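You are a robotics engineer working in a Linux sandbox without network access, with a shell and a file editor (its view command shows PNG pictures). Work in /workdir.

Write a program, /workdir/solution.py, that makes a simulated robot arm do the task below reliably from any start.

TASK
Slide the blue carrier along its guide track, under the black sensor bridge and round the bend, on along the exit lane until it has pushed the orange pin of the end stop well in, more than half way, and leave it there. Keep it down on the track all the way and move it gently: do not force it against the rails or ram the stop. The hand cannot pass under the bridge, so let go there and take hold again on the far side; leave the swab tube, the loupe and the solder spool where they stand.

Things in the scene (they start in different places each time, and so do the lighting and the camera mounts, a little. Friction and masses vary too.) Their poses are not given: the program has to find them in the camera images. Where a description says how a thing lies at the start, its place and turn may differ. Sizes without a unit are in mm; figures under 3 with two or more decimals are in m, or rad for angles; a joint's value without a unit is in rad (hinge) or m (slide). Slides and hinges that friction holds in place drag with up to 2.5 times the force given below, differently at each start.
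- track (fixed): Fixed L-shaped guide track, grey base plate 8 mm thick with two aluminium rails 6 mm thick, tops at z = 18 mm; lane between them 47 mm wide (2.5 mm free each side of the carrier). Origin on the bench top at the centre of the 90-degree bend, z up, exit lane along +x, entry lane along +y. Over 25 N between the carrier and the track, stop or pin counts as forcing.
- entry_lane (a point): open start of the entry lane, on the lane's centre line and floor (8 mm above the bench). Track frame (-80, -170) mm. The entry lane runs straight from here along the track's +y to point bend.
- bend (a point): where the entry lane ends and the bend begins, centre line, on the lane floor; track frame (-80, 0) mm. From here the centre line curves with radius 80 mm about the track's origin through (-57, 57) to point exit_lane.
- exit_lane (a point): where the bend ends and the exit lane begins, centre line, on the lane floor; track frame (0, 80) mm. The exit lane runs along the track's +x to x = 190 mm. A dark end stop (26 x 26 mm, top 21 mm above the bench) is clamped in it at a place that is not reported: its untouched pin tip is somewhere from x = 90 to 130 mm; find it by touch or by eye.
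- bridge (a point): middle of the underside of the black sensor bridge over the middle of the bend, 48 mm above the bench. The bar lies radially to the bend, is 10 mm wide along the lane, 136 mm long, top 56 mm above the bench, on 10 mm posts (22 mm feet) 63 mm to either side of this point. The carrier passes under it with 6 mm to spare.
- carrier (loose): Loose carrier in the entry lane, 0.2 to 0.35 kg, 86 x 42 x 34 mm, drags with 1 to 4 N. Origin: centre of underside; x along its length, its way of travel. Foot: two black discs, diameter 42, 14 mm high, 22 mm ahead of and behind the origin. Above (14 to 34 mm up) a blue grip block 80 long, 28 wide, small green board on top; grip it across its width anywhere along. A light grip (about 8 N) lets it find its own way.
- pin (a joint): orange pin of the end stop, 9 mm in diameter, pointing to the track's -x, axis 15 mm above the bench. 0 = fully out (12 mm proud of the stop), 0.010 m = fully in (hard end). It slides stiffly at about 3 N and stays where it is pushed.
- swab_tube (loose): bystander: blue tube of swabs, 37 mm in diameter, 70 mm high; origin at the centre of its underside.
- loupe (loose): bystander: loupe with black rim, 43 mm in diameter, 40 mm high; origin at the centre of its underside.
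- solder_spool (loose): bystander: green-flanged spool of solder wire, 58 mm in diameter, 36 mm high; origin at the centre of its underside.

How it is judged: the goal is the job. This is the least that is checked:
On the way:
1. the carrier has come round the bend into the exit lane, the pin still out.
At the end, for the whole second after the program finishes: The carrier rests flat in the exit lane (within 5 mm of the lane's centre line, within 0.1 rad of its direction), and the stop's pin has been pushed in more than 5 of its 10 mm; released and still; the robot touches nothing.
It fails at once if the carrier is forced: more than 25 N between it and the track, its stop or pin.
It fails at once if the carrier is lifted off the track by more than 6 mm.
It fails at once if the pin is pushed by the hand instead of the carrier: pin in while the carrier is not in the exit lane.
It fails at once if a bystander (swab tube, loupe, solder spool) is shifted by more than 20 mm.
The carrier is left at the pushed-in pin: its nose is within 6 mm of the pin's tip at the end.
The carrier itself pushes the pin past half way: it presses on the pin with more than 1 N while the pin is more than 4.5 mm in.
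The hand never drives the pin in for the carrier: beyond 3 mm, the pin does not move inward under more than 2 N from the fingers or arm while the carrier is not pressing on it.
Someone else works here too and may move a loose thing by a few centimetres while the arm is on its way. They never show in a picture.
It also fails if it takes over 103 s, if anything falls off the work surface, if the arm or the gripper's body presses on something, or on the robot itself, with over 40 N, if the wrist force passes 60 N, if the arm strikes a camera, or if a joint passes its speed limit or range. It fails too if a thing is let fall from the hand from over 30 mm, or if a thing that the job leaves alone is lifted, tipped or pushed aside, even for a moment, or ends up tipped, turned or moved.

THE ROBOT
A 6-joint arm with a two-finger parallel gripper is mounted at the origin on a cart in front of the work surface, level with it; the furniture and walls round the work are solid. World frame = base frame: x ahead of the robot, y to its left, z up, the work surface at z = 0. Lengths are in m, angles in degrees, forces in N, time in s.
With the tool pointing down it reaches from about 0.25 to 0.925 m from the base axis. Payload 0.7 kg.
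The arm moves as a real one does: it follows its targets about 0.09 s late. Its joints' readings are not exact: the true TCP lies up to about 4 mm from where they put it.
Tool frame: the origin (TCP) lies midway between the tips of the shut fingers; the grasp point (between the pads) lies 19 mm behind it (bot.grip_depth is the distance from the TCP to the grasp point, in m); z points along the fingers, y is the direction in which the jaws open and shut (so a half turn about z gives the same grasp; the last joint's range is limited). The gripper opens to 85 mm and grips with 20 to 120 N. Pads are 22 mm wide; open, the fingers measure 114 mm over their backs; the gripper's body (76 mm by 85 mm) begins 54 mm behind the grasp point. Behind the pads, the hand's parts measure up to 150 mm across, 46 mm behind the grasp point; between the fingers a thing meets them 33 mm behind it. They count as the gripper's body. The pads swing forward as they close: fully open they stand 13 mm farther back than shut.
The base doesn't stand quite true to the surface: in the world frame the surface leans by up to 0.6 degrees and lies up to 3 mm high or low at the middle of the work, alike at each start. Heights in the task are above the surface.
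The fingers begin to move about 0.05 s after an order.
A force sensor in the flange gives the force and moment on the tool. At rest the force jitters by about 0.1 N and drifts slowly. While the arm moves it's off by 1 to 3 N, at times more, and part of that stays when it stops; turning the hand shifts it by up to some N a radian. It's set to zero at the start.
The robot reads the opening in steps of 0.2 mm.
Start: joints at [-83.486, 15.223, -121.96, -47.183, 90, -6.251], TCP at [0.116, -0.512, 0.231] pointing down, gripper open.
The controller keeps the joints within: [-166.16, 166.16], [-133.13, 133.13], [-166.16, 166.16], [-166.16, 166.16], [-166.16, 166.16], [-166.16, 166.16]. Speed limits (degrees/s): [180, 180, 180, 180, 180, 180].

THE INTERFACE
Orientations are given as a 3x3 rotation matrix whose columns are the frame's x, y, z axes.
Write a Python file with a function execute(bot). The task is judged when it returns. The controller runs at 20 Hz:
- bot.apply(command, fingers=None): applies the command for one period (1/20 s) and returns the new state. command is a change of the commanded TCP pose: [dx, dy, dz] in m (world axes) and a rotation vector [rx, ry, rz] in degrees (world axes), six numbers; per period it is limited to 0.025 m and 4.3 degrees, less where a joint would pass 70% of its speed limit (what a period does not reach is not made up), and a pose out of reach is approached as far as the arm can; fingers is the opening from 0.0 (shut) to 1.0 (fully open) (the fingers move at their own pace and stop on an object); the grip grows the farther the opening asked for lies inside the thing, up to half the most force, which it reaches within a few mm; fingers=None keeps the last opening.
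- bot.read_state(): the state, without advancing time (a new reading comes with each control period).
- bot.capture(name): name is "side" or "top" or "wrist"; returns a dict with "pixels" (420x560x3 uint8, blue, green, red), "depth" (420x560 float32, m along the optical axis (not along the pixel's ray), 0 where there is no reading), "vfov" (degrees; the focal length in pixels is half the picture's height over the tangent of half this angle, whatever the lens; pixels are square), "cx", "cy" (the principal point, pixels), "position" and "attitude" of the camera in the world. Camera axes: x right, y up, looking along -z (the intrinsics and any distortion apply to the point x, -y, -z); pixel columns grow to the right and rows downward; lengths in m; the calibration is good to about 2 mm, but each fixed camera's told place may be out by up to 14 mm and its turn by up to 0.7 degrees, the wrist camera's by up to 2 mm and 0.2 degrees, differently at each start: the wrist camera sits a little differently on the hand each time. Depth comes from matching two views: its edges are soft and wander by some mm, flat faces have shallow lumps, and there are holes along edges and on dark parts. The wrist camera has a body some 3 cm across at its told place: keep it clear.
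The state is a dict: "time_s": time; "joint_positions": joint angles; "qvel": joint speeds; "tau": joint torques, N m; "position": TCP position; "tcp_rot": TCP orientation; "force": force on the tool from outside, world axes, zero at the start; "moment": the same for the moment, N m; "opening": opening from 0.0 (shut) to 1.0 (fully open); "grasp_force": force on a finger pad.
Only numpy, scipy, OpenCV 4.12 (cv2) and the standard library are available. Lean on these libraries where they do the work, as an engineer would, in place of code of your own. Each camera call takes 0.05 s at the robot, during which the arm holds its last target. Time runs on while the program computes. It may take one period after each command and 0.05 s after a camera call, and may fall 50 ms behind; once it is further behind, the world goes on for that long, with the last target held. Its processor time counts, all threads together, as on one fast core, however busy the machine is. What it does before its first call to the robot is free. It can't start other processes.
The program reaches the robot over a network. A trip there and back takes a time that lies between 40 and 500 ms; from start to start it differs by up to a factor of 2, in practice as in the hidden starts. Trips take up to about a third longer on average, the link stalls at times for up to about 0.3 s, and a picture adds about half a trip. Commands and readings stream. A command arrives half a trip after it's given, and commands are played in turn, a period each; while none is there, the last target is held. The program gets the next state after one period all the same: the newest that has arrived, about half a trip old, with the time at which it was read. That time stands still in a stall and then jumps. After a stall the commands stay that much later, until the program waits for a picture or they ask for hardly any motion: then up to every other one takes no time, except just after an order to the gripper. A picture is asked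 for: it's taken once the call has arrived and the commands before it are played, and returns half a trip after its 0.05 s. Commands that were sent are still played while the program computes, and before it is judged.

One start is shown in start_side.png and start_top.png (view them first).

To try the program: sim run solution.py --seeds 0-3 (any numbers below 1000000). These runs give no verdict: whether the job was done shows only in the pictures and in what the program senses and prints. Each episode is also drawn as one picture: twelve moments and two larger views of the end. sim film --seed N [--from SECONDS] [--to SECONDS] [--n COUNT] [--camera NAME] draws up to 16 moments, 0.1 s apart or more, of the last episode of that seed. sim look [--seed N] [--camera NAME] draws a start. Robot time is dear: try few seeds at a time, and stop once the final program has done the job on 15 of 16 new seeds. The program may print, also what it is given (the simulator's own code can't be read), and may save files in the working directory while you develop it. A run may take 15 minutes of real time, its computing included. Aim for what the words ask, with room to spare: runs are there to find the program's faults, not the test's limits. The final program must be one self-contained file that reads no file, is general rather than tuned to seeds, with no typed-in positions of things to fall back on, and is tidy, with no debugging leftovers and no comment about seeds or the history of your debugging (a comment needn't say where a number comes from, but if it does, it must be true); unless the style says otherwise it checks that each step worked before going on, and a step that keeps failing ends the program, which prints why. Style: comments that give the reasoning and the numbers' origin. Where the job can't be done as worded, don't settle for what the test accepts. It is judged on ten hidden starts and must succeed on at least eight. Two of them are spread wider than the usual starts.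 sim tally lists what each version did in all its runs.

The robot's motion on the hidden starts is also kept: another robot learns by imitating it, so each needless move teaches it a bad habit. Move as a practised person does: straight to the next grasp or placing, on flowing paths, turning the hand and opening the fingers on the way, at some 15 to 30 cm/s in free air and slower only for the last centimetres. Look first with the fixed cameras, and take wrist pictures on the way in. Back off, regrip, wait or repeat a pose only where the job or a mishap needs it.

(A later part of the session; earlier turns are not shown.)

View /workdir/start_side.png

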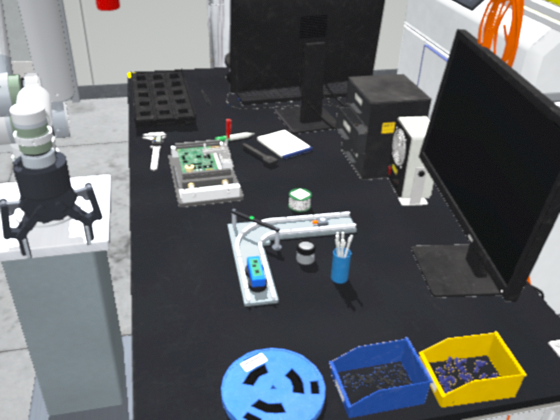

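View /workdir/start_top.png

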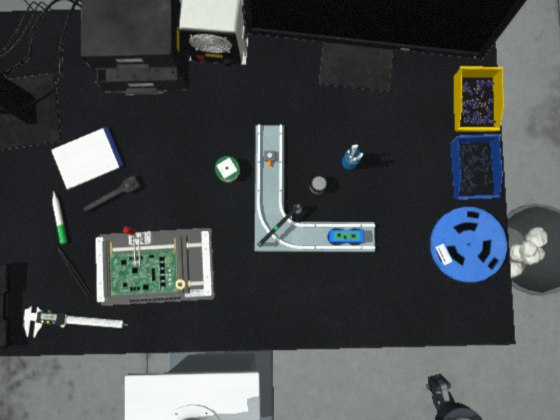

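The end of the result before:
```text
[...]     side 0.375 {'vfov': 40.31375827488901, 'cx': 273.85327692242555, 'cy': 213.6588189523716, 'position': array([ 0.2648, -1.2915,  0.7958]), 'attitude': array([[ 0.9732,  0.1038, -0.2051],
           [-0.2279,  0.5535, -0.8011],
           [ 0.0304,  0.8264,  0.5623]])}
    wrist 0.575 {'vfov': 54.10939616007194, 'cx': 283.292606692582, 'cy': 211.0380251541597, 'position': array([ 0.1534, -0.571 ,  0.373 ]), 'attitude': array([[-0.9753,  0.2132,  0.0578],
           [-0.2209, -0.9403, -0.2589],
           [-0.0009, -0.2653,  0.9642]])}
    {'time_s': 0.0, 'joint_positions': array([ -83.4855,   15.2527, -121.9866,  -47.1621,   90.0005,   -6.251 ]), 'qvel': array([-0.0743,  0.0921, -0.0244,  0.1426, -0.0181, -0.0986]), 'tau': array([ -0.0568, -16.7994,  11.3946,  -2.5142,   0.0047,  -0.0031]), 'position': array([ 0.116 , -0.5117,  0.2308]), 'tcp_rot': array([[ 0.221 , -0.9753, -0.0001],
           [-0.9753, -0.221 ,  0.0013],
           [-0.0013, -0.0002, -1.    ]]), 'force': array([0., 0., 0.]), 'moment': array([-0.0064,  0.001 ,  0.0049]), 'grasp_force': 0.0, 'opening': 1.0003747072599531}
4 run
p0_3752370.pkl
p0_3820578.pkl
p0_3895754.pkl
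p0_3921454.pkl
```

```bash
cd /workdir; cat > v.py <<'E'
import pickle,glob,numpy as np,cv2
def cloud(c):
    h,w=c['depth'].shape;f=h/2/np.tan(np.radians(c['vfov'])/2)
    u,v=np.meshgrid(np.arange(w),np.arange(h))
    r=np.stack([(u-c['cx'])/f,-(v-c['cy'])/f,-np.ones_like(u)],-1)@c['attitude'].T
    return c['position']+r*c['depth'][...,None]
if __name__=='__main__':
  rows=[]
  for fn in sorted(glob.glob('data/p0*')):
    d=pickle.load(open(fn,'rb'));c=d['top'];P=cloud(c)
    z=cv2.applyColorMap(np.clip((P[...,2]+.02)/.08*255,0,255).astype('u1'),cv2.COLORMAP_JET);z[c['depth']==0]=0
    rows.append(np.vstack([cv2.resize(a[110:300,190:390],None,fx=2.4,fy=2.4,interpolation=cv2.INTER_NEAREST) for a in(c['pixels'],z)]))
  cv2.imwrite('m.png',np.hstack(rows))
E
python3 v.py
```

View /workdir/m.png

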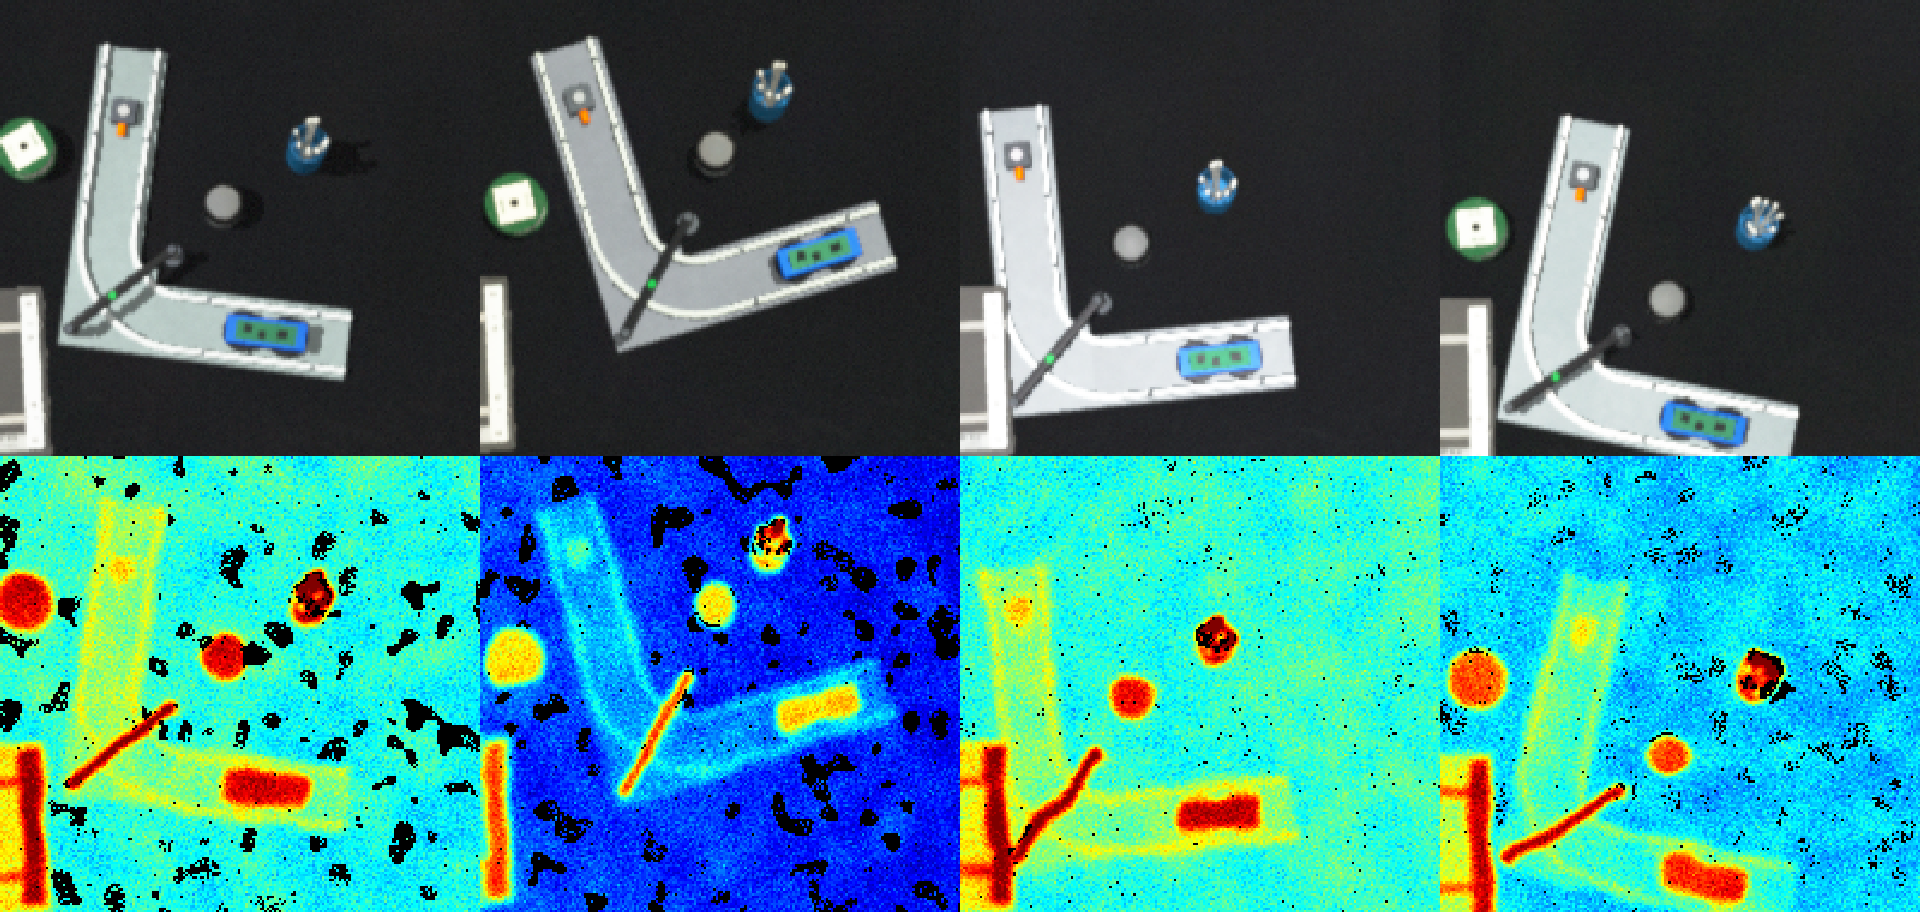

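```bash
cd /workdir; cat > base.py <<'E'
import cv2
import numpy as np
from scipy.spatial.transform import Rotation
def rot2(a):
    return np.array([[np.cos(a), -np.sin(a)], [np.sin(a), np.cos(a)]])
class View:
    def __init__(s,c):
        s.c=c;s.img=c['pixels'];s.f=210/np.tan(np.radians(c['vfov'])/2);s.p=np.array(c['position']);s.R=np.array(c['attitude'])
    def project(s,P):
        q=(P-s.p)@s.R
        return np.stack([s.c['cx']+s.f*q[...,0]/-q[...,2],s.c['cy']-s.f*q[...,1]/-q[...,2]],-1)
    def cloud(s,k=4):
        v,u=np.mgrid[0:420:k,0:560:k];d=s.c['depth'][::k,::k]
        r=np.stack([(u-s.c['cx'])/s.f,-(v-s.c['cy'])/s.f,-np.ones(u.shape)],-1)@s.R.T
        return (s.p+r*d[...,None])[d>0]
    def sample(s,P):
        return cv2.remap(s.img,s.project(P).astype('f4'),None,cv2.INTER_LINEAR)
def coarse(v):
    P=v.cloud();P=P[(P[:,0]>.3)&(P[:,0]<.75)&(abs(P[:,1]+.2)<.3)];z=np.median(P[:,2])
    c=.004;X,Y=np.meshgrid(np.arange(.05,1.05,c),np.arange(-.8,.45,c))
    g=v.sample(np.stack([X,Y,X*0+z+.012],-1)).min(-1).astype('f4')
    g=(g>np.median(g[g>0])+45).astype('f4')
    k=np.arange(-58,59)*c;G=np.stack(np.meshgrid(k,k),-1);best=(-9,)
    for a in np.radians(np.arange(-60,61,2)):
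        q=G@rot2(a);x,y=q[...,0],q[...,1]
        L=lambda m:((abs(x+.08)<.033+m)&(y>-.17-m)&(y<.113+m))|((abs(y-.08)<.033+m)&(x>-.113-m)&(x<.19+m))
        i=L(0);o=L(.015)&~i
        _,s,_,l=cv2.minMaxLoc(cv2.matchTemplate(g,(i/i.sum()-o/o.sum()).astype('f4'),cv2.TM_CCORR))
        if s>best[0]:best=(s,np.array([X[0,l[0]+58],Y[l[1]+58,0]]),a,z)
    return best
E
python3 -c "
from base import *;import pickle,glob,time
for f in sorted(glob.glob('data/p0*')):
    t=time.process_time();print(coarse(View(pickle.load(open(f,'rb'))['top'])),time.process_time()-t)"
cat base.py > probe1.py; cat >> probe1.py <<'E'
import pickle
def execute(bot):
    np.set_printoptions(precision=4,suppress=True)
    top=bot.capture('top');_,o,a,z=coarse(View(top));D={'top':top,'w':[],'log':[],'o':o,'a':a}
    s=bot.read_state();cur=np.r_[s['position'],np.arctan2(s['tcp_rot'][1,0],s['tcp_rot'][0,0])]
    def go(x,y,z,h,T,f=None,pic=True):
        nonlocal cur
        g=np.r_[o+rot2(a)@[x,y],z,a+np.radians(h)];c0=cur.copy();n=int(T*20)
        for i in range(1,n+1):
            p=c0+(g-c0)*(1-np.cos(np.pi*i/n))/2;d=p-cur;cur=p
            D['log'].append((cur,f,bot.apply([*d[:3],0,0,np.degrees(d[3])],f)))
        if pic:
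            D['w'].append((bot.capture('wrist'),bot.read_state(),cur));print(cur,D['w'][-1][1]['position'],D['w'][-1][1]['force'],D['w'][-1][1]['joint_positions'])
    go(-.08,-.13,.16,90,3.8,.55);go(-.08,-.13,.16,90,.4,.55);go(-.08,-.14,.07,90,.8,.55)
    go(-.08,-.05,.08,90,.8,.33);go(-.075,.033,.08,45,1.2,.33);go(-.033,.075,.08,45,.6,.5);go(.06,.08,.07,0,1.2,.33)
    pickle.dump(D,open('data/p1_%d.pkl'%(top['position'][0]*1e7),'wb'))
E
sim run probe1.py --seeds 2-3
```

```text
(0.6875931620597839, array([ 0.542, -0.192]), np.float64(-0.17453292519943295), np.float64(0.014486286761095979)) 0.12347150900000003
(0.6976085901260376, array([ 0.55, -0.22]), np.float64(0.2792526803190927), np.float64(-0.004540286956191686)) 0.11687423100000016
(0.6804543733596802, array([ 0.486, -0.172]), np.float64(0.10471975511965978), np.float64(0.015018592004053088)) 0.11976116000000014
(0.6568177938461304, array([ 0.474, -0.192]), np.float64(-0.17453292519943295), np.float64(0.008550665901377763)) 0.11908590400000008
seed 2: ran (11.87 s)
  peaks (forces smoothed over 0.04 s; joint_speed as a share of its limit): {'wrist_N': 0.89, 'joint_speed': 0.38}
  printed:
    [ 0.4406 -0.3061  0.16    1.3963] [ 0.4404 -0.3062  0.1605] [-3.8063  1.8019  0.8366] [ -40.9293   24.7258 -124.9738  -59.682    90.0004 -120.9071]
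    [ 0.4406 -0.3061  0.16    1.3963] [ 0.4407 -0.3064  0.1605] [-2.338   2.2908  0.9256] [ -40.9284   24.7588 -124.9291  -59.6863   90.0003 -120.9335]
    [ 0.4389 -0.316   0.07    1.3963] [ 0.4412 -0.315   0.0703] [-2.9626  1.3129  0.2447] [ -41.5806   37.914  -127.1361  -75.0716   90.0002 -121.834 ]
    [ 0.4545 -0.2273  0.08    1.3963] [ 0.4548 -0.2272  0.0807] [-2.5002  1.9586  0.4777] [ -33.0016   34.986  -132.6247  -77.6224   90.001  -113.1025]
    [ 0.4739 -0.1465  0.08    0.6109] [ 0.4737 -0.1471  0.0803] [-2.2114  2.1305 -0.3493] [ -23.8722   34.6008 -134.6702  -79.2504   90.0006  -58.966 ]
    [ 0.5225 -0.1124  0.08    0.6109] [ 0.5227 -0.1122  0.0809] [-1.486   2.1206  0.3242] [ -18.2515   36.0079 -128.2713  -74.3513   90.0013  -53.372 ]
    [ 0.615  -0.1236  0.07   -0.1745] [ 0.6147 -0.1247  0.0703] [-0.9037  1.6904 -0.5484] [ -16.6919   42.1471 -112.3007  -64.4379   90.0004   -6.7382]
seed 3: ran (11.97 s)
  peaks (forces smoothed over 0.04 s; joint_speed as a share of its limit): {'wrist_N': 0.83, 'joint_speed': 0.38}
  printed:
    [ 0.42   -0.3097  0.16    1.6755] [ 0.4197 -0.3097  0.1606] [-2.5838 -2.1773 -0.5845] [ -42.7156   23.5912 -127.3551  -60.9286   90.0004 -138.6935]
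    [ 0.42   -0.3097  0.16    1.6755] [ 0.42   -0.31    0.1605] [-3.3638 -2.3339 -0.0427] [ -42.7151   23.6305 -127.3086  -60.9372   90.0002 -138.7145]
    [ 0.4211 -0.3196  0.07    1.6755] [ 0.4234 -0.3186  0.0702] [-2.1605 -2.2546 -1.1513] [ -43.1479   37.4535 -129.1969  -76.6629   90.0002 -139.4229]
    [ 0.4117 -0.2301  0.08    1.6755] [ 0.4117 -0.2303  0.0805] [-2.7196 -2.6818 -1.2783] [ -36.1792   33.871  -138.7266  -82.5947   90.0006 -132.2149]
    [ 0.408  -0.147   0.08    0.8901] [ 0.4079 -0.1475  0.0804] [-2.7045 -2.1752 -0.479 ] [ -27.4453   33.2837 -145.0496  -88.3148   90.0005  -78.5456]
    [ 0.4453 -0.1009  0.08    0.8901] [ 0.4459 -0.1007  0.0826] [-3.116  -1.6047 -1.0613] [ -19.9069   33.2923 -141.2923  -84.8532   90.0009  -71.0247]
    [ 0.5373 -0.0862  0.07    0.1047] [ 0.5372 -0.0871  0.0705] [-2.2752 -0.473  -1.6128] [ -15.2448   37.9631 -126.7722  -74.7446   90.0004  -21.2732]
seed 2 drawn, picture: /workdir/pics/film_6_2.png
seed 3 drawn, picture: /workdir/pics/film_6_3.png
2 run
```

```bash
cd /workdir; python3 -c "
from base import *;import pickle,glob
from v import cloud
fs=sorted(glob.glob('data/p1*'));D=pickle.load(open(fs[0],'rb'));E=pickle.load(open(fs[1],'rb'))
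I=[w[0]['pixels'] for w in D['w']][1:]+[E['w'][i][0]['pixels'] for i in (0,4,6)]
for i in(1,4,6):
  c=E['w'][i][0];P=cloud(c);z=cv2.applyColorMap(np.clip((P[...,2]+.01)/.08*255,0,255).astype('u1'),cv2.COLORMAP_JET);z[c['depth']==0]=0;I.append(z)
cv2.imwrite('m.png',np.vstack([np.hstack(I[i:i+3]) for i in(0,3,6,9)]))
np.set_printoptions(precision=4,suppress=True,linewidth=150)
for c,f,s in D['log'][:14]+D['log'][70:125]:print(s['time_s'],c,s['position'],f,round(s['opening'],3),s['force'].round(1))
"
```

View /workdir/m.png

```text
0.2917 [ 0.1161 -0.5116  0.2308 -1.3468] [ 0.116  -0.5117  0.2308] 0.55 1.0 [0.1 0.2 0.2]
0.3333 [ 0.1165 -0.5114  0.2307 -1.3433] [ 0.116  -0.5117  0.2308] 0.55 1.0 [ 0.2 -0.1 -0.2]
0.3917 [ 0.1172 -0.5109  0.2305 -1.3375] [ 0.116  -0.5117  0.2308] 0.55 0.984 [ 0.1  0.  -0. ]
0.4417 [ 0.1182 -0.5103  0.2303 -1.3293] [ 0.116  -0.5117  0.2308] 0.55 0.909 [ 0.3 -0.2  0. ]
0.475 [ 0.1194 -0.5095  0.23   -1.3188] [ 0.116  -0.5117  0.2308] 0.55 0.857 [0.4 0.4 0. ]
0.5333 [ 0.1209 -0.5086  0.2297 -1.306 ] [ 0.116  -0.5117  0.2308] 0.55 0.763 [ 0.3 -0.4  0.5]
0.575 [ 0.1227 -0.5074  0.2293 -1.291 ] [ 0.1161 -0.5117  0.2308] 0.55 0.691 [-0.4  0.3  0.5]
0.6333 [ 0.1248 -0.5061  0.2289 -1.2737] [ 0.1172 -0.5117  0.231 ] 0.55 0.589 [ 0.2  1.  -0.4]
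0.6917 [ 0.1271 -0.5047  0.2284 -1.2541] [ 0.119  -0.5115  0.2311] 0.55 0.55 [ 0.4  0.4 -0.2]
0.7417 [ 0.1296 -0.503   0.2278 -1.2324] [ 0.1209 -0.5103  0.2305] 0.55 0.55 [-0.5 -0.8 -0.2]
0.7917 [ 0.1325 -0.5013  0.2272 -1.2086] [ 0.123  -0.5086  0.2294] 0.55 0.55 [-0.3 -1.   0.6]
0.8417 [ 0.1355 -0.4993  0.2265 -1.1826] [ 0.1253 -0.5068  0.2286] 0.55 0.55 [-0.2 -0.3  0.2]
0.8833 [ 0.1388 -0.4972  0.2258 -1.1546] [ 0.1273 -0.5054  0.2282] 0.55 0.55 [ 0.9 -0.8  0.7]
0.9333 [ 0.1424 -0.495   0.225  -1.1246] [ 0.13   -0.5037  0.2277] 0.55 0.55 [-1.  -1.4 -0.2]
3.7917 [ 0.4372 -0.3083  0.1608  1.3671] [ 0.4284 -0.3112  0.1639] 0.55 0.55 [-3.3  1.8  0.5]
3.8417 [ 0.4384 -0.3075  0.1605  1.3775] [ 0.4307 -0.3099  0.1634] 0.55 0.55 [-3.5  2.3  1.2]
3.8917 [ 0.4394 -0.3069  0.1603  1.3857] [ 0.433 -0.309  0.163] 0.55 0.55 [-2.8  2.2  0.4]
3.9333 [ 0.4401 -0.3065  0.1601  1.3916] [ 0.4348 -0.3084  0.1625] 0.55 0.55 [-2.3  2.2  0.5]
3.9833 [ 0.4405 -0.3062  0.16    1.3951] [ 0.4365 -0.3077  0.162 ] 0.55 0.55 [-2.   2.5 -0.3]
4.0417 [ 0.4406 -0.3061  0.16    1.3963] [ 0.4381 -0.307   0.1614] 0.55 0.55 [-1.4  1.  -0.3]
4.2917 [ 0.4406 -0.3061  0.16    1.3963] [ 0.4405 -0.3063  0.1605] 0.55 0.55 [-3.   2.   0.3]
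4.3333 [ 0.4406 -0.3061  0.16    1.3963] [ 0.4405 -0.3063  0.1605] 0.55 0.55 [-2.7  1.7  0.6]
4.3833 [ 0.4406 -0.3061  0.16    1.3963] [ 0.4405 -0.3063  0.1605] 0.55 0.55 [-2.6  1.7  0.9]
4.4417 [ 0.4406 -0.3061  0.16    1.3963] [ 0.4406 -0.3064  0.1605] 0.55 0.55 [-2.5  2.   0.6]
4.4917 [ 0.4406 -0.3061  0.16    1.3963] [ 0.4406 -0.3064  0.1605] 0.55 0.55 [-2.4  2.3  1. ]
4.5417 [ 0.4406 -0.3061  0.16    1.3963] [ 0.4406 -0.3064  0.1605] 0.55 0.55 [-2.5  1.6  0.8]
4.575 [ 0.4406 -0.3061  0.16    1.3963] [ 0.4406 -0.3064  0.1605] 0.55 0.55 [-2.4  2.5  1.2]
4.6417 [ 0.4406 -0.3061  0.16    1.3963] [ 0.4406 -0.3064  0.1605] 0.55 0.55 [-2.5  2.1  1.3]
4.9 [ 0.4406 -0.3062  0.1591  1.3963] [ 0.4407 -0.3064  0.1605] 0.55 0.55 [-2.6  2.2  0.8]
4.9417 [ 0.4406 -0.3065  0.1566  1.3963] [ 0.4407 -0.3064  0.1605] 0.55 0.55 [-2.3  2.   1.1]
5.0 [ 0.4405 -0.307   0.1524  1.3963] [ 0.4407 -0.3065  0.1605] 0.55 0.55 [-2.6  2.4  0.4]
5.0417 [ 0.4404 -0.3076  0.1468  1.3963] [ 0.4409 -0.3066  0.1604] 0.55 0.55 [-3.4  2.1  0.5]
5.1 [ 0.4403 -0.3083  0.14    1.3963] [ 0.4417 -0.3073  0.1594] 0.55 0.55 [-2.3  1.3 -0.4]
5.1417 [ 0.4401 -0.3092  0.1322  1.3963] [ 0.4425 -0.308   0.1579] 0.55 0.55 [-3.5  1.3  1. ]
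5.2 [ 0.4399 -0.3101  0.1238  1.3963] [ 0.4438 -0.3092  0.1539] 0.55 0.55 [-2.8  1.7  0.1]
5.2333 [ 0.4398 -0.3111  0.115   1.3963] [ 0.4441 -0.3094  0.1502] 0.55 0.55 [-2.6  2.2  0.3]
5.2917 [ 0.4396 -0.312   0.1062  1.3963] [ 0.4442 -0.3095  0.142 ] 0.55 0.55 [-3.1  3.1 -0.4]
5.35 [ 0.4394 -0.3129  0.0978  1.3963] [ 0.4445 -0.3097  0.1325] 0.55 0.55 [-3.3  2.4  0.2]
5.3917 [ 0.4393 -0.3138  0.09    1.3963] [ 0.4446 -0.31    0.1252] 0.55 0.55 [-3.4  3.6 -0.1]
5.4417 [ 0.4392 -0.3145  0.0832  1.3963] [ 0.4445 -0.3107  0.1163] 0.55 0.55 [-3.5  2.7  0.5]
5.4833 [ 0.4391 -0.3152  0.0776  1.3963] [ 0.4444 -0.3113  0.1088] 0.55 0.55 [-3.6  3.  -0. ]
5.5333 [ 0.439  -0.3156  0.0734  1.3963] [ 0.4441 -0.3121  0.1001] 0.55 0.55 [-4.1  2.1  0.5]
5.5917 [ 0.4389 -0.3159  0.0709  1.3963] [ 0.4438 -0.3129  0.0908] 0.55 0.55 [-3.7  3.4  0.1]
5.6417 [ 0.4389 -0.316   0.07    1.3963] [ 0.4435 -0.3135  0.0838] 0.55 0.55 [-2.6  3.2 -0.2]
5.8917 [ 0.4391 -0.3151  0.0701  1.3963] [ 0.4409 -0.3154  0.0704] 0.33 0.55 [-2.5  1.6  0.8]
5.9417 [ 0.4395 -0.3126  0.0704  1.3963] [ 0.4405 -0.3157  0.0703] 0.33 0.55 [-3.   2.3  0.4]
6.0083 [ 0.4402 -0.3085  0.0708  1.3963] [ 0.44   -0.3158  0.0702] 0.33 0.55 [-2.7  2.1  0.4]
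6.05 [ 0.4412 -0.303   0.0715  1.3963] [ 0.4397 -0.3157  0.0701] 0.33 0.495 [-3.   2.4  0.6]
6.0917 [ 0.4424 -0.2963  0.0722  1.3963] [ 0.4392 -0.3153  0.0698] 0.33 0.423 [-2.6  2.3  0.2]
6.15 [ 0.4437 -0.2886  0.0731  1.3963] [ 0.4383 -0.3136  0.0692] 0.33 0.337 [-2.7  1.7 -0.3]
6.2 [ 0.4452 -0.2803  0.074   1.3963] [ 0.4382 -0.3099  0.0691] 0.33 0.329 [-1.9  1.1 -0.7]
6.2583 [ 0.4467 -0.2717  0.075   1.3963] [ 0.4392 -0.3032  0.0699] 0.33 0.329 [-2.9 -1.2 -0.1]
6.3083 [ 0.4482 -0.263   0.076   1.3963] [ 0.4408 -0.296   0.0711] 0.33 0.329 [-2.7  1.7 -0.8]
6.3583 [ 0.4497 -0.2547  0.0769  1.3963] [ 0.4426 -0.2877  0.0725] 0.33 0.329 [-4.   2.5 -0.8]
6.4083 [ 0.4511 -0.247   0.0778  1.3963] [ 0.4446 -0.2788  0.0739] 0.33 0.329 [-3.4  0.9 -0.8]
6.45 [ 0.4522 -0.2403  0.0785  1.3963] [ 0.4462 -0.2712  0.075 ] 0.33 0.329 [-2.1  2.2  0.8]
6.5 [ 0.4532 -0.2348  0.0792  1.3963] [ 0.4479 -0.2629  0.0762] 0.33 0.329 [-2.9  0.6  0.3]
6.5583 [ 0.4539 -0.2307  0.0796  1.3963] [ 0.4498 -0.2536  0.0774] 0.33 0.329 [-1.4  1.  -1. ]
6.6 [ 0.4544 -0.2282  0.0799  1.3963] [ 0.4511 -0.2472  0.0782] 0.33 0.329 [-3.6  0.1 -0.6]
6.6417 [ 0.4545 -0.2273  0.08    1.3963] [ 0.4521 -0.2415  0.0789] 0.33 0.329 [-3.7  1.6 -1. ]
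6.9083 [ 0.4546 -0.227   0.08    1.3929] [ 0.4548 -0.2272  0.0807] 0.33 0.329 [-2.7  1.8  0.2]
6.9583 [ 0.4549 -0.226   0.08    1.3829] [ 0.4548 -0.2272  0.0807] 0.33 0.329 [-2.6  1.9  0.2]
7.0083 [ 0.4553 -0.2243  0.08    1.3664] [ 0.4548 -0.2272  0.0807] 0.33 0.329 [-2.6  1.6  0.3]
7.05 [ 0.4558 -0.2219  0.08    1.3437] [ 0.4548 -0.2272  0.0807] 0.33 0.329 [-2.9  1.4  0.2]
7.1167 [ 0.4565 -0.219   0.08    1.3151] [ 0.4549 -0.227   0.0807] 0.33 0.329 [-2.3  1.4  0.4]
7.1667 [ 0.4574 -0.2155  0.08    1.2812] [ 0.455  -0.2259  0.0806] 0.33 0.329 [-2.4  1.1  0.4]
7.2083 [ 0.4583 -0.2115  0.08    1.2426] [ 0.4553 -0.2244  0.0804] 0.33 0.329 [-2.7  1.5  0.5]
7.2583 [ 0.4594 -0.2071  0.08    1.1999] [ 0.4558 -0.2219  0.0803] 0.33 0.329 [-2.9  0.8  0.4]
7.3083 [ 0.4605 -0.2024  0.08    1.1538] [ 0.4564 -0.2188  0.0802] 0.33 0.329 [-2.6  1.1  0.4]
```

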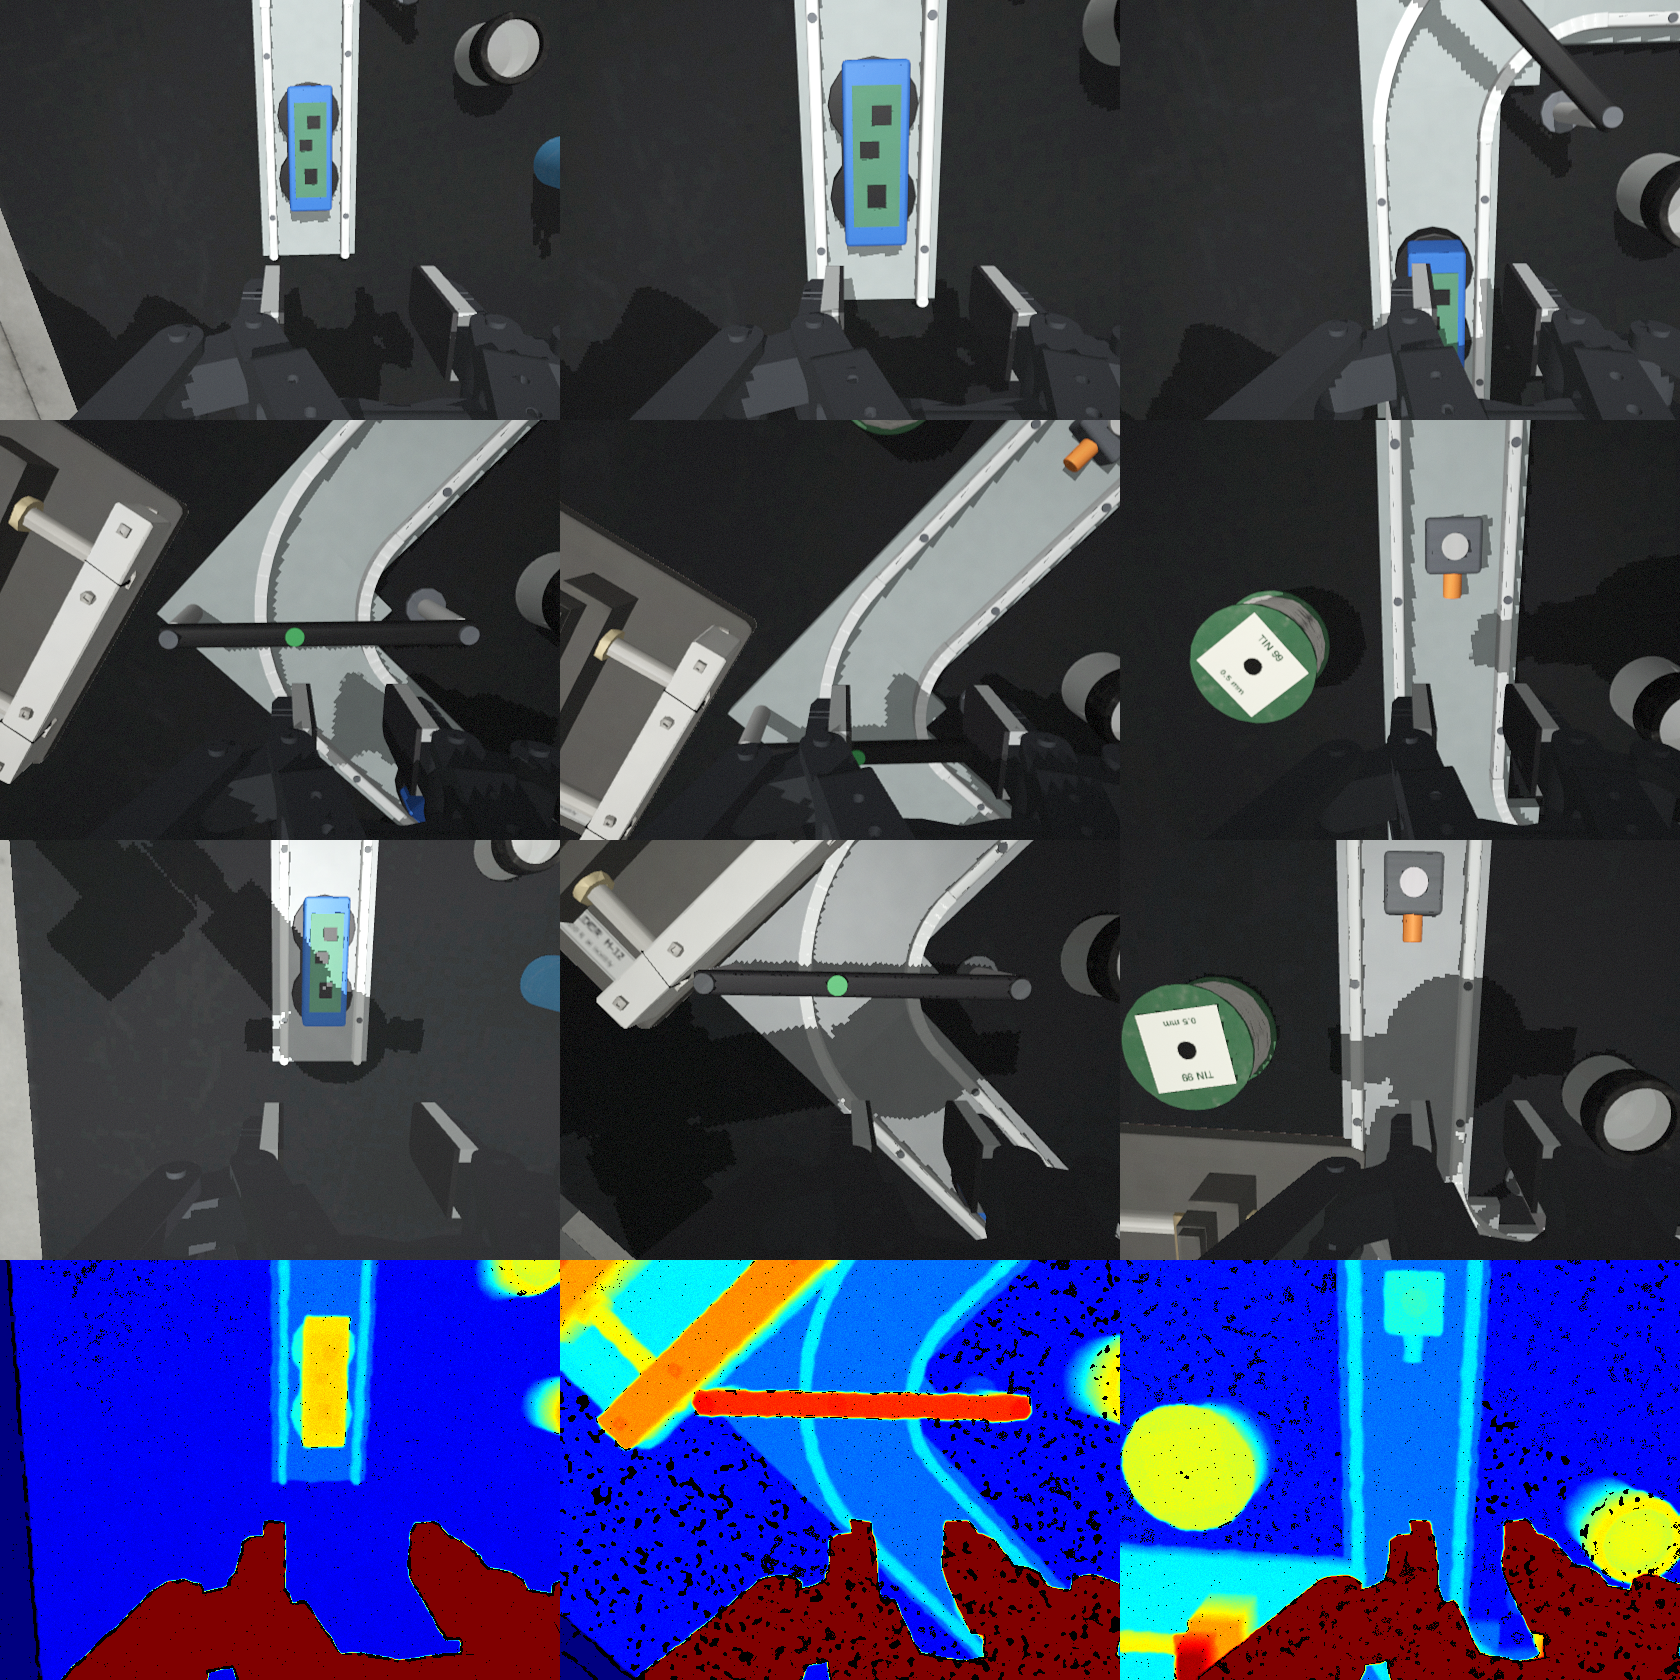

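```bash
cd /workdir; cat > t1.py <<'E'
from base import *;import pickle,glob
from scipy.optimize import least_squares
np.set_printoptions(precision=2,suppress=True,linewidth=150)
def lane(q):
    x,y=q[...,0],q[...,1]
    ent=(y<0)&(x<-y) if 0 else (y<=0)&(-y>=x);ex=(x>=0)&~ent
    s=np.where(ent,y,np.where(ex,.1257+x,.08*np.arctan2(y,-x)))
    d=np.where(ent,-x,np.where(ex,y,np.hypot(x,y)))-.08
    return s,d
O=[]
for f in sorted(glob.glob('data/p1*')):
    D=pickle.load(open(f,'rb'));p=np.r_[D['o'],D['a']];print(p*1000)
    for k in (4,0,1,2,3,4,5,6):
        v=View(D['w'][k][0]);P=v.cloud(3);P=P[P[:,2]<.026]
        for it,w in enumerate((.004,.002,.001)):
            s,d=lane((P[:,:2]-p[:2])@rot2(p[2]));ok=(s>-.16)&(s<.3)
            fl=ok&(abs(d)<.015)&(P[:,2]<.014);be=ok&(abs(d)>.045)&(abs(d)<.1)&(P[:,2]<.007)
            c=P[fl].mean(0);A=np.c_[P[:,:2]-c[:2],fl,be];m=fl|be
            co=least_squares(lambda x:A[m]@x-P[m,2],np.zeros(4),loss='soft_l1',f_scale=.0005).x
            h=P[:,2]-A[:,:2]@co[:2]-co[2]+.008;m=ok&(abs(d)<.045)&(h<.02)
            def res(p):
                s,d=lane((P[m,:2]-p[:2])@rot2(p[2]));d=abs(d);S=lambda x:.5+.5*np.tanh(x/w)
                return .008*S(.034-d)+.01*(S(.0295-d)-S(.0235-d))-h[m]
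            p0=p.copy();p=least_squares(lambda p:np.r_[res(p),(p-p0)*[.3,.3,0]],p,loss='soft_l1',f_scale=.002).x
        print(k,p[:2]*1000,np.degrees(p[2]).round(2),np.degrees(co[:2]),co[2:]*1000)
        if k in(1,3,4,6):
            X,Y=np.meshgrid(np.arange(-.15,.2,.0005),np.arange(.13,-.19,-.0005));q=np.stack([X,Y],-1)
            W=q@rot2(p[2]).T+p[:2];im=v.sample(np.dstack([W,(W-c[:2])@co[:2]+co[2]+.01]))
            s,d=lane(q);im[(abs(abs(abs(d)-.0265)-.003)<.00026)&((s*200)%2<.7)&(s>-.17)]=(0,0,255);O.append(im)
O=O[1:4]+O[6:9]
cv2.imwrite('m.png',np.vstack([np.hstack(O[:3]),np.hstack(O[3:])]))
E
python3 t1.py; for s in $(seq 10 39); do sim look --seed $s --camera top >/dev/null; done; python3 -c "
from base import *;import pickle,glob
c=pickle.load(open('data/p0_3895754.pkl','rb'))['top']
for f in sorted(glob.glob('pics/look_*')):
    c['pixels']=cv2.imread(f);s,o,a,z=coarse(View(c));g=o+rot2(a)@[-.08,-.15]
    print(f,round(s,2),o.round(3),round(np.degrees(a)),'J6',round(np.degrees(np.arctan2(g[1],g[0])-np.arcsin(.057/np.hypot(*g))-a)-90))"
```

View /workdir/m.png

```text
[ 542.   -192.   -174.53]
4 [ 530.48 -194.85] -8.64 [0.13 0.15] [ 8.14 -0.01]
0 [ 533.03 -190.89] -8.49 [0.17 0.19] [ 7.55 -0.59]
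1 [ 533.1  -190.72] -8.52 [0.18 0.25] [ 7.69 -0.55]
2 [ 532.78 -190.69] -8.35 [0.17 0.21] [ 7.81 -0.48]
3 [ 532.01 -195.74] -8.29 [0.2  0.24] [ 7.97 -0.15]
4 [ 530.48 -194.85] -8.64 [0.13 0.15] [ 8.14 -0.01]
5 [ 530.47 -195.2 ] -8.46 [0.1  0.13] [ 8.14 -0.03]
6 [ 530.47 -193.67] -8.51 [0.09 0.15] [ 8.12 -0.06]
[ 486.   -172.    104.72]
4 [ 486.42 -151.94] 5.94 [-0.02  0.24] [8.81 0.65]
0 [ 487.04 -151.87] 5.71 [-0.03  0.15] [ 8.12 -0.22]
1 [ 487.32 -151.84] 5.57 [-0.    0.16] [ 8.13 -0.23]
2 [ 487.22 -151.83] 5.64 [0.   0.14] [8.36 0.  ]
3 [ 487.22 -152.17] 5.75 [0.01 0.19] [8.58 0.41]
4 [ 486.42 -151.94] 5.94 [-0.02  0.24] [8.81 0.65]
5 [ 486.66 -152.24] 5.49 [-0.05  0.24] [8.78 0.66]
6 [ 485.61 -152.34] 5.75 [-0.04  0.32] [9.03 0.82]
pics/look_1.png 0.65 [ 0.57  -0.228] 16 J6 -147
pics/look_10.png 0.77 [ 0.486 -0.26 ] -8 J6 -134
pics/look_11.png 0.69 [ 0.478 -0.272] -4 J6 -139
pics/look_12.png 0.66 [ 0.518 -0.2  ] 14 J6 -147
pics/look_13.png 0.65 [ 0.518 -0.192] -10 J6 -124
pics/look_14.png 0.73 [ 0.526 -0.328] -2 J6 -140
pics/look_15.png 0.61 [ 0.558 -0.164] 0 J6 -129
pics/look_16.png 0.75 [ 0.506 -0.212] -10 J6 -127
pics/look_17.png 0.73 [ 0.57  -0.176] -10 J6 -120
pics/look_18.png 0.74 [ 0.526 -0.268] 4 J6 -142
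pics/look_19.png 0.73 [ 0.506 -0.28 ] -10 J6 -132
pics/look_2.png 0.72 [ 0.534 -0.204] -8 J6 -126
pics/look_20.png 0.76 [ 0.518 -0.22 ] 6 J6 -141
pics/look_21.png 0.77 [ 0.49  -0.276] -10 J6 -133
pics/look_22.png 0.66 [ 0.51  -0.356] 2 J6 -146
pics/look_23.png 0.73 [ 0.546 -0.26 ] -2 J6 -135
pics/look_24.png 0.76 [ 0.474 -0.256] 8 J6 -149
pics/look_25.png 0.71 [ 0.526 -0.168] -4 J6 -128
pics/look_26.png 0.67 [ 0.55  -0.224] -10 J6 -125
pics/look_27.png 0.64 [ 0.454 -0.172] -4 J6 -134
pics/look_28.png 0.75 [ 0.498 -0.32 ] 4 J6 -147
pics/look_29.png 0.76 [ 0.518 -0.368] 0 J6 -145
pics/look_3.png 0.68 [ 0.486 -0.172] 6 J6 -140
pics/look_30.png 0.64 [ 0.514 -0.14 ] -2 J6 -128
pics/look_31.png 0.69 [ 0.446 -0.296] -4 J6 -143
pics/look_32.png 0.66 [ 0.566 -0.244] 8 J6 -142
pics/look_33.png 0.66 [ 0.574 -0.152] 14 J6 -140
pics/look_34.png 0.71 [ 0.502 -0.24 ] 0 J6 -138
pics/look_35.png 0.7 [ 0.494 -0.336] 8 J6 -152
pics/look_36.png 0.63 [ 0.446 -0.348] 6 J6 -154
pics/look_37.png 0.68 [ 0.534 -0.176] -2 J6 -130
pics/look_4.png 0.65 [ 0.45 -0.22] -10 J6 -132
pics/look_5.png 0.77 [ 0.55  -0.216] -4 J6 -130
pics/look_6.png 0.73 [ 0.554 -0.18 ] -2 J6 -129
pics/look_7.png 0.46 [ 0.478 -0.168] -10 J6 -126
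pics/look_8.png 0.74 [ 0.51  -0.208] -6 J6 -130
pics/look_9.png 0.68 [ 0.498 -0.268] -12 J6 -130
```

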